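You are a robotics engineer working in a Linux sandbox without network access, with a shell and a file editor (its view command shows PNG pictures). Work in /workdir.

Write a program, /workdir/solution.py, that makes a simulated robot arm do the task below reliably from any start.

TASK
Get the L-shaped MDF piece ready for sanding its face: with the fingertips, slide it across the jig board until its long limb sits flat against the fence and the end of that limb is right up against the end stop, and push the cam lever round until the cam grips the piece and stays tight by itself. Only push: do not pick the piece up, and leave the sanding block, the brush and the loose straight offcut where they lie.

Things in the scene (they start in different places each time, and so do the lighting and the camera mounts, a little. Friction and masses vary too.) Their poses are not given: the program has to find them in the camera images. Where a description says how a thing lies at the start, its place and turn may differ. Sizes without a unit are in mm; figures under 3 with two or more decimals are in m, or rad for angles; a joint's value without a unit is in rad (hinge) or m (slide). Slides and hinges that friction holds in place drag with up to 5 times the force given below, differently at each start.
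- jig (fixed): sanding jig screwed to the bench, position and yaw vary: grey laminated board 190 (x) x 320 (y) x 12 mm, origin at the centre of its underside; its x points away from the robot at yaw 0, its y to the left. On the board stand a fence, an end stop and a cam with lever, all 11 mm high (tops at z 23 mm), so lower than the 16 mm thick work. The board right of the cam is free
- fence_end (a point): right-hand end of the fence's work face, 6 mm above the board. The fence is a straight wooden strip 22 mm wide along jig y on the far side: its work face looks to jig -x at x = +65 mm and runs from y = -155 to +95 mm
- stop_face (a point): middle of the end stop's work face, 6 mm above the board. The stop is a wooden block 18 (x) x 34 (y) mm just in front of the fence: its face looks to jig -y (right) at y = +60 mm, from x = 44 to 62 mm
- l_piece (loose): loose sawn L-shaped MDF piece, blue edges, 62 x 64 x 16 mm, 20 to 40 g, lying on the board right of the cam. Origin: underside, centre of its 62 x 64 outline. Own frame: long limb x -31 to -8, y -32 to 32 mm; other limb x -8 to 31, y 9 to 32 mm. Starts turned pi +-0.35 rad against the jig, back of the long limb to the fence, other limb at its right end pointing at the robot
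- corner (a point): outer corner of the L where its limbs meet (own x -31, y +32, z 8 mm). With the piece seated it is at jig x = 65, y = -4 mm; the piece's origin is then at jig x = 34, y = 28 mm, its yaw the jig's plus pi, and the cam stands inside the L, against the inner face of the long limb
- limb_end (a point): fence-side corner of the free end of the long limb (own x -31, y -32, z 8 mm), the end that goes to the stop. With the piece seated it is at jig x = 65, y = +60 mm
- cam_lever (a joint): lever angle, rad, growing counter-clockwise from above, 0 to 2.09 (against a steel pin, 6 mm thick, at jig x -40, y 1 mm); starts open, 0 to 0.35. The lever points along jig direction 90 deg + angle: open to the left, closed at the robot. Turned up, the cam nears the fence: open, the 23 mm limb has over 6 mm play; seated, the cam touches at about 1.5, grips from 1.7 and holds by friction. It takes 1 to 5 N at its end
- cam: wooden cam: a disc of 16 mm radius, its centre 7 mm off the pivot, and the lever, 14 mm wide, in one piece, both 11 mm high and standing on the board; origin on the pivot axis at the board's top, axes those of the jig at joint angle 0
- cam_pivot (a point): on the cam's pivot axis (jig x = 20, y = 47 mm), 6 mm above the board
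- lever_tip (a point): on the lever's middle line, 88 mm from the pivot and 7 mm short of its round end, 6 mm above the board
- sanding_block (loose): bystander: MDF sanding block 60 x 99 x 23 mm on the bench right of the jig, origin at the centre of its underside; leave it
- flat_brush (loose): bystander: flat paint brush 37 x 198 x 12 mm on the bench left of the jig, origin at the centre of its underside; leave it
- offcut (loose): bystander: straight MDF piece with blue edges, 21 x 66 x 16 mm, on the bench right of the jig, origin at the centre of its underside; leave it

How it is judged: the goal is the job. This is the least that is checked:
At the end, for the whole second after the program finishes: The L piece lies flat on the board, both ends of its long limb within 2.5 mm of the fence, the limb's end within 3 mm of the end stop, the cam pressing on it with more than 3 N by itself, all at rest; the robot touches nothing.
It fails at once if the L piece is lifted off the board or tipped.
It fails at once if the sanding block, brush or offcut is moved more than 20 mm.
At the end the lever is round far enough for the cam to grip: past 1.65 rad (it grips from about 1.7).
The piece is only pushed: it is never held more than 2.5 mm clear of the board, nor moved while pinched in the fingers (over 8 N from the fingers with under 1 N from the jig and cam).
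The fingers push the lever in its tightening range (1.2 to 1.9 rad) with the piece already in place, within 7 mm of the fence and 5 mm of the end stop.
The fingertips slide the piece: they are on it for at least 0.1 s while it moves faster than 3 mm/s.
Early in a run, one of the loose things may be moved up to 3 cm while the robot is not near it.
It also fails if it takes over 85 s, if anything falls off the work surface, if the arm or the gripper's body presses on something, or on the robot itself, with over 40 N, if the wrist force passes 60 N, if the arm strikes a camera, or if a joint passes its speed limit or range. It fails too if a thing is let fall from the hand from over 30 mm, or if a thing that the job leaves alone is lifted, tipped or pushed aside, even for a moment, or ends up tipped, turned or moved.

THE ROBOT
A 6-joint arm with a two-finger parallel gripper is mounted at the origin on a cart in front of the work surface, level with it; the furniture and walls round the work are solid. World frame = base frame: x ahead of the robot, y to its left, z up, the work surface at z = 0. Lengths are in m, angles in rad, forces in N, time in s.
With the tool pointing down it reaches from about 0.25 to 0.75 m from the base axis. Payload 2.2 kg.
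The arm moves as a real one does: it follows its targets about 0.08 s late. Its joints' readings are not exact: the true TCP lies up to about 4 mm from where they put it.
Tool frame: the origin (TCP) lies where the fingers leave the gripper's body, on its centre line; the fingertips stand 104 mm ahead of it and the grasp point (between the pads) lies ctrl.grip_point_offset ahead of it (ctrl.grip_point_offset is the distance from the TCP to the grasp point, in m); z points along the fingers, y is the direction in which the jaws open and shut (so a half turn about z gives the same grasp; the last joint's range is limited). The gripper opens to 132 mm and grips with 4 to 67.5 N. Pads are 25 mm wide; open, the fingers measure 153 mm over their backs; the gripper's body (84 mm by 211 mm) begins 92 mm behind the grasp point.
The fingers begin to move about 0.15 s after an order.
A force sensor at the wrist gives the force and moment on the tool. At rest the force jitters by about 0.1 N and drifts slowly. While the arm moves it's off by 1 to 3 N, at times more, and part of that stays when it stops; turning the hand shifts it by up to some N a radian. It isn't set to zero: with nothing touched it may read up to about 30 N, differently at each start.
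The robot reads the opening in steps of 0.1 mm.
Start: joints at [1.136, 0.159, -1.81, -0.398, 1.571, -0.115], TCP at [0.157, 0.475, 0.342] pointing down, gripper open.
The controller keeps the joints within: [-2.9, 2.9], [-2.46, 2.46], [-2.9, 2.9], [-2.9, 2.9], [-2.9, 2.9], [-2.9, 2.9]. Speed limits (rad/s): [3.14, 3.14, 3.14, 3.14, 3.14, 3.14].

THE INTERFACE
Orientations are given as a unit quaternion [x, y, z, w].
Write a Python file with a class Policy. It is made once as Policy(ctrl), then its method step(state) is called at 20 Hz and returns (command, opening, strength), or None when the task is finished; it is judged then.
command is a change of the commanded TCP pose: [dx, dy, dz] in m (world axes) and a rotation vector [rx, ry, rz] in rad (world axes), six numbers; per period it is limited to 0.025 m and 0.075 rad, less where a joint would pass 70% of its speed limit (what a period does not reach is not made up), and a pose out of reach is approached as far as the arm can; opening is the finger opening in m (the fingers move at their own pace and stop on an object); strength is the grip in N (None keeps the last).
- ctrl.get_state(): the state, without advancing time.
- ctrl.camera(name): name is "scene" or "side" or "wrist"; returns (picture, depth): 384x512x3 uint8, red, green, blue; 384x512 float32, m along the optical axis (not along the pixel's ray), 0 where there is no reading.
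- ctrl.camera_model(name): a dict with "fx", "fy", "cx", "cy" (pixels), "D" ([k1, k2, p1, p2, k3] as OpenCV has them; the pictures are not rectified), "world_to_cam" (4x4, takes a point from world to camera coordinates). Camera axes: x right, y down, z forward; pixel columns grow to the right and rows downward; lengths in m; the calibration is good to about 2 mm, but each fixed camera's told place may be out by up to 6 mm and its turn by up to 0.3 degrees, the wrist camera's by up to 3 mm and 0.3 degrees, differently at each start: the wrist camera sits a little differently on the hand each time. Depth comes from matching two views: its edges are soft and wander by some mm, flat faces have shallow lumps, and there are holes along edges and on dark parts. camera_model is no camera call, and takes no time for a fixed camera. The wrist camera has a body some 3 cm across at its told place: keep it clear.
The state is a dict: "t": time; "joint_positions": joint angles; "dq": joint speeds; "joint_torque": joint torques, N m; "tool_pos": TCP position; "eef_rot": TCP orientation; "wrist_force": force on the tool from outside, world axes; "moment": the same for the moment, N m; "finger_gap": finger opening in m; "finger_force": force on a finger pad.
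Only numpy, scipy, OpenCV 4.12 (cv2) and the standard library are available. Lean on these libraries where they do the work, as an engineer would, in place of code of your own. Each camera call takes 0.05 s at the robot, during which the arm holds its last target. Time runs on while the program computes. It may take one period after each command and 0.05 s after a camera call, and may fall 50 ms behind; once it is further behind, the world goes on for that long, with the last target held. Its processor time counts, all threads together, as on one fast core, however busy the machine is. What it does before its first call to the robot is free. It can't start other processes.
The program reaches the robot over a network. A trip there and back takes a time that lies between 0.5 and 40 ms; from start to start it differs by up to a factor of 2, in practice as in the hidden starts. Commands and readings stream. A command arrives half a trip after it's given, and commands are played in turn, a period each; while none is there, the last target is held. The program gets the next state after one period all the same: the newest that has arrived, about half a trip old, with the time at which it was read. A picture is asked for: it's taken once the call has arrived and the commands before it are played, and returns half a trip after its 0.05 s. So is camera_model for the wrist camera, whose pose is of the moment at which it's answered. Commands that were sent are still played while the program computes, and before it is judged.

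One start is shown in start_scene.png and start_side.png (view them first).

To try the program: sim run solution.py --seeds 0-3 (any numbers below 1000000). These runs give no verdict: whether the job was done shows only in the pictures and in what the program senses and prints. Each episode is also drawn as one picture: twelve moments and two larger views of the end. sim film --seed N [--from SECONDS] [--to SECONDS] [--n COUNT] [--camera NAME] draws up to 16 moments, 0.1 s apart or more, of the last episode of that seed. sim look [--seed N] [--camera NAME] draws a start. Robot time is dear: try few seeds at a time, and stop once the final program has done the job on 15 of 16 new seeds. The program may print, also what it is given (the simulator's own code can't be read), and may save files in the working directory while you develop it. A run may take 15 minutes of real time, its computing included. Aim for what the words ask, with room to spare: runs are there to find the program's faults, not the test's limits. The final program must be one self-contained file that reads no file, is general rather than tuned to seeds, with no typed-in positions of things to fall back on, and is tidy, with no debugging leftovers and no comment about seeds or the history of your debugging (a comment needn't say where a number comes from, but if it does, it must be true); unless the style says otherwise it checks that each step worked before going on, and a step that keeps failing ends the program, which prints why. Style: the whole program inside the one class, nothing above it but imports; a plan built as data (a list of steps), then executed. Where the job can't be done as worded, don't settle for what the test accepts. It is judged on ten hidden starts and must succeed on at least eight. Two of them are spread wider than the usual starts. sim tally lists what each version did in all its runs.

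View /workdir/start_scene.png

View /workdir/start_side.png

```bash
cd /workdir; ls -la; sim --help; sim run --help; sim look --help; sim film --help; nproc; python3 -V
```

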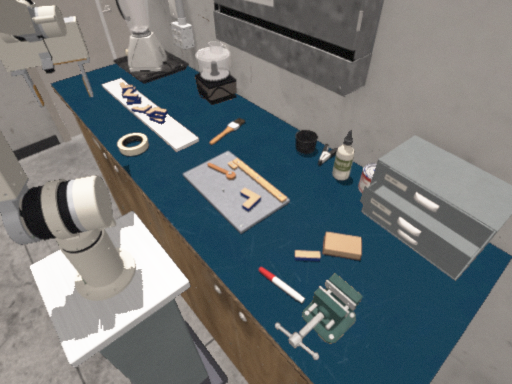

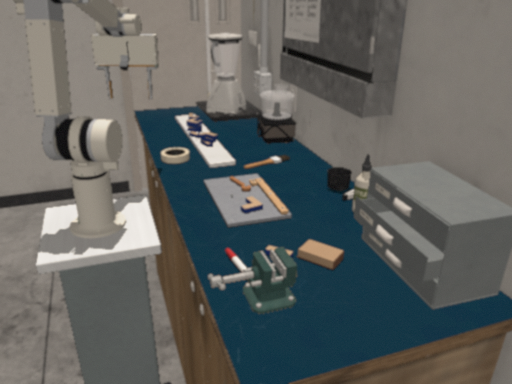

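```text
total 576
drwxr-xr-x  3 agent agent   4096 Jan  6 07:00 .
drwxr-xr-x 23 root  root    4096 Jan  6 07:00 ..
drwxr-xr-x  2 agent agent   4096 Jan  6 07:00 pics
-rw-r--r--  1 agent agent 317953 Jan  1  1970 start_scene.png
-rw-r--r--  1 agent agent 257089 Jan  1  1970 start_side.png
usage: sim [-h] {run,look,film,tally} ...

positional arguments:
  {run,look,film,tally}

options:
  -h, --help            show this help message and exit
usage: sim run [-h] [--seeds SEEDS] [--film] program

positional arguments:
  program

options:
  -h, --help     show this help message and exit
  --seeds SEEDS
  --film
usage: sim look [-h] [--seed SEED] [--camera CAMERA]

options:
  -h, --help       show this help message and exit
  --seed SEED
  --camera CAMERA
usage: sim film [-h] [--seed SEED] [--from START] [--to STOP] [--n N]
                [--camera CAMERA]

options:
  -h, --help       show this help message and exit
  --seed SEED
  --from START
  --to STOP
  --n N
  --camera CAMERA
4
Python 3.13.15
```

```bash
cd /workdir; sim look --seed 1 --camera wrist; sim look --seed 1; sim look --seed 2; ls pics; python3 -c "import cv2,scipy,numpy;print(cv2.__version__,scipy.__version__,numpy.__version__)"; python3 -c "import matplotlib"
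```

```text
picture: /workdir/pics/look_1.png
picture: /workdir/pics/look_2.png
picture: /workdir/pics/look_3.png
look_1.png
look_2.png
look_3.png
4.12.0 1.16.1 2.3.5
Traceback (most recent call last):
  File "<string>", line 1, in <module>
    import matplotlib
ModuleNotFoundError: No module named 'matplotlib'
```

View /workdir/pics/look_1.png

View /workdir/pics/look_2.png

View /workdir/pics/look_3.png

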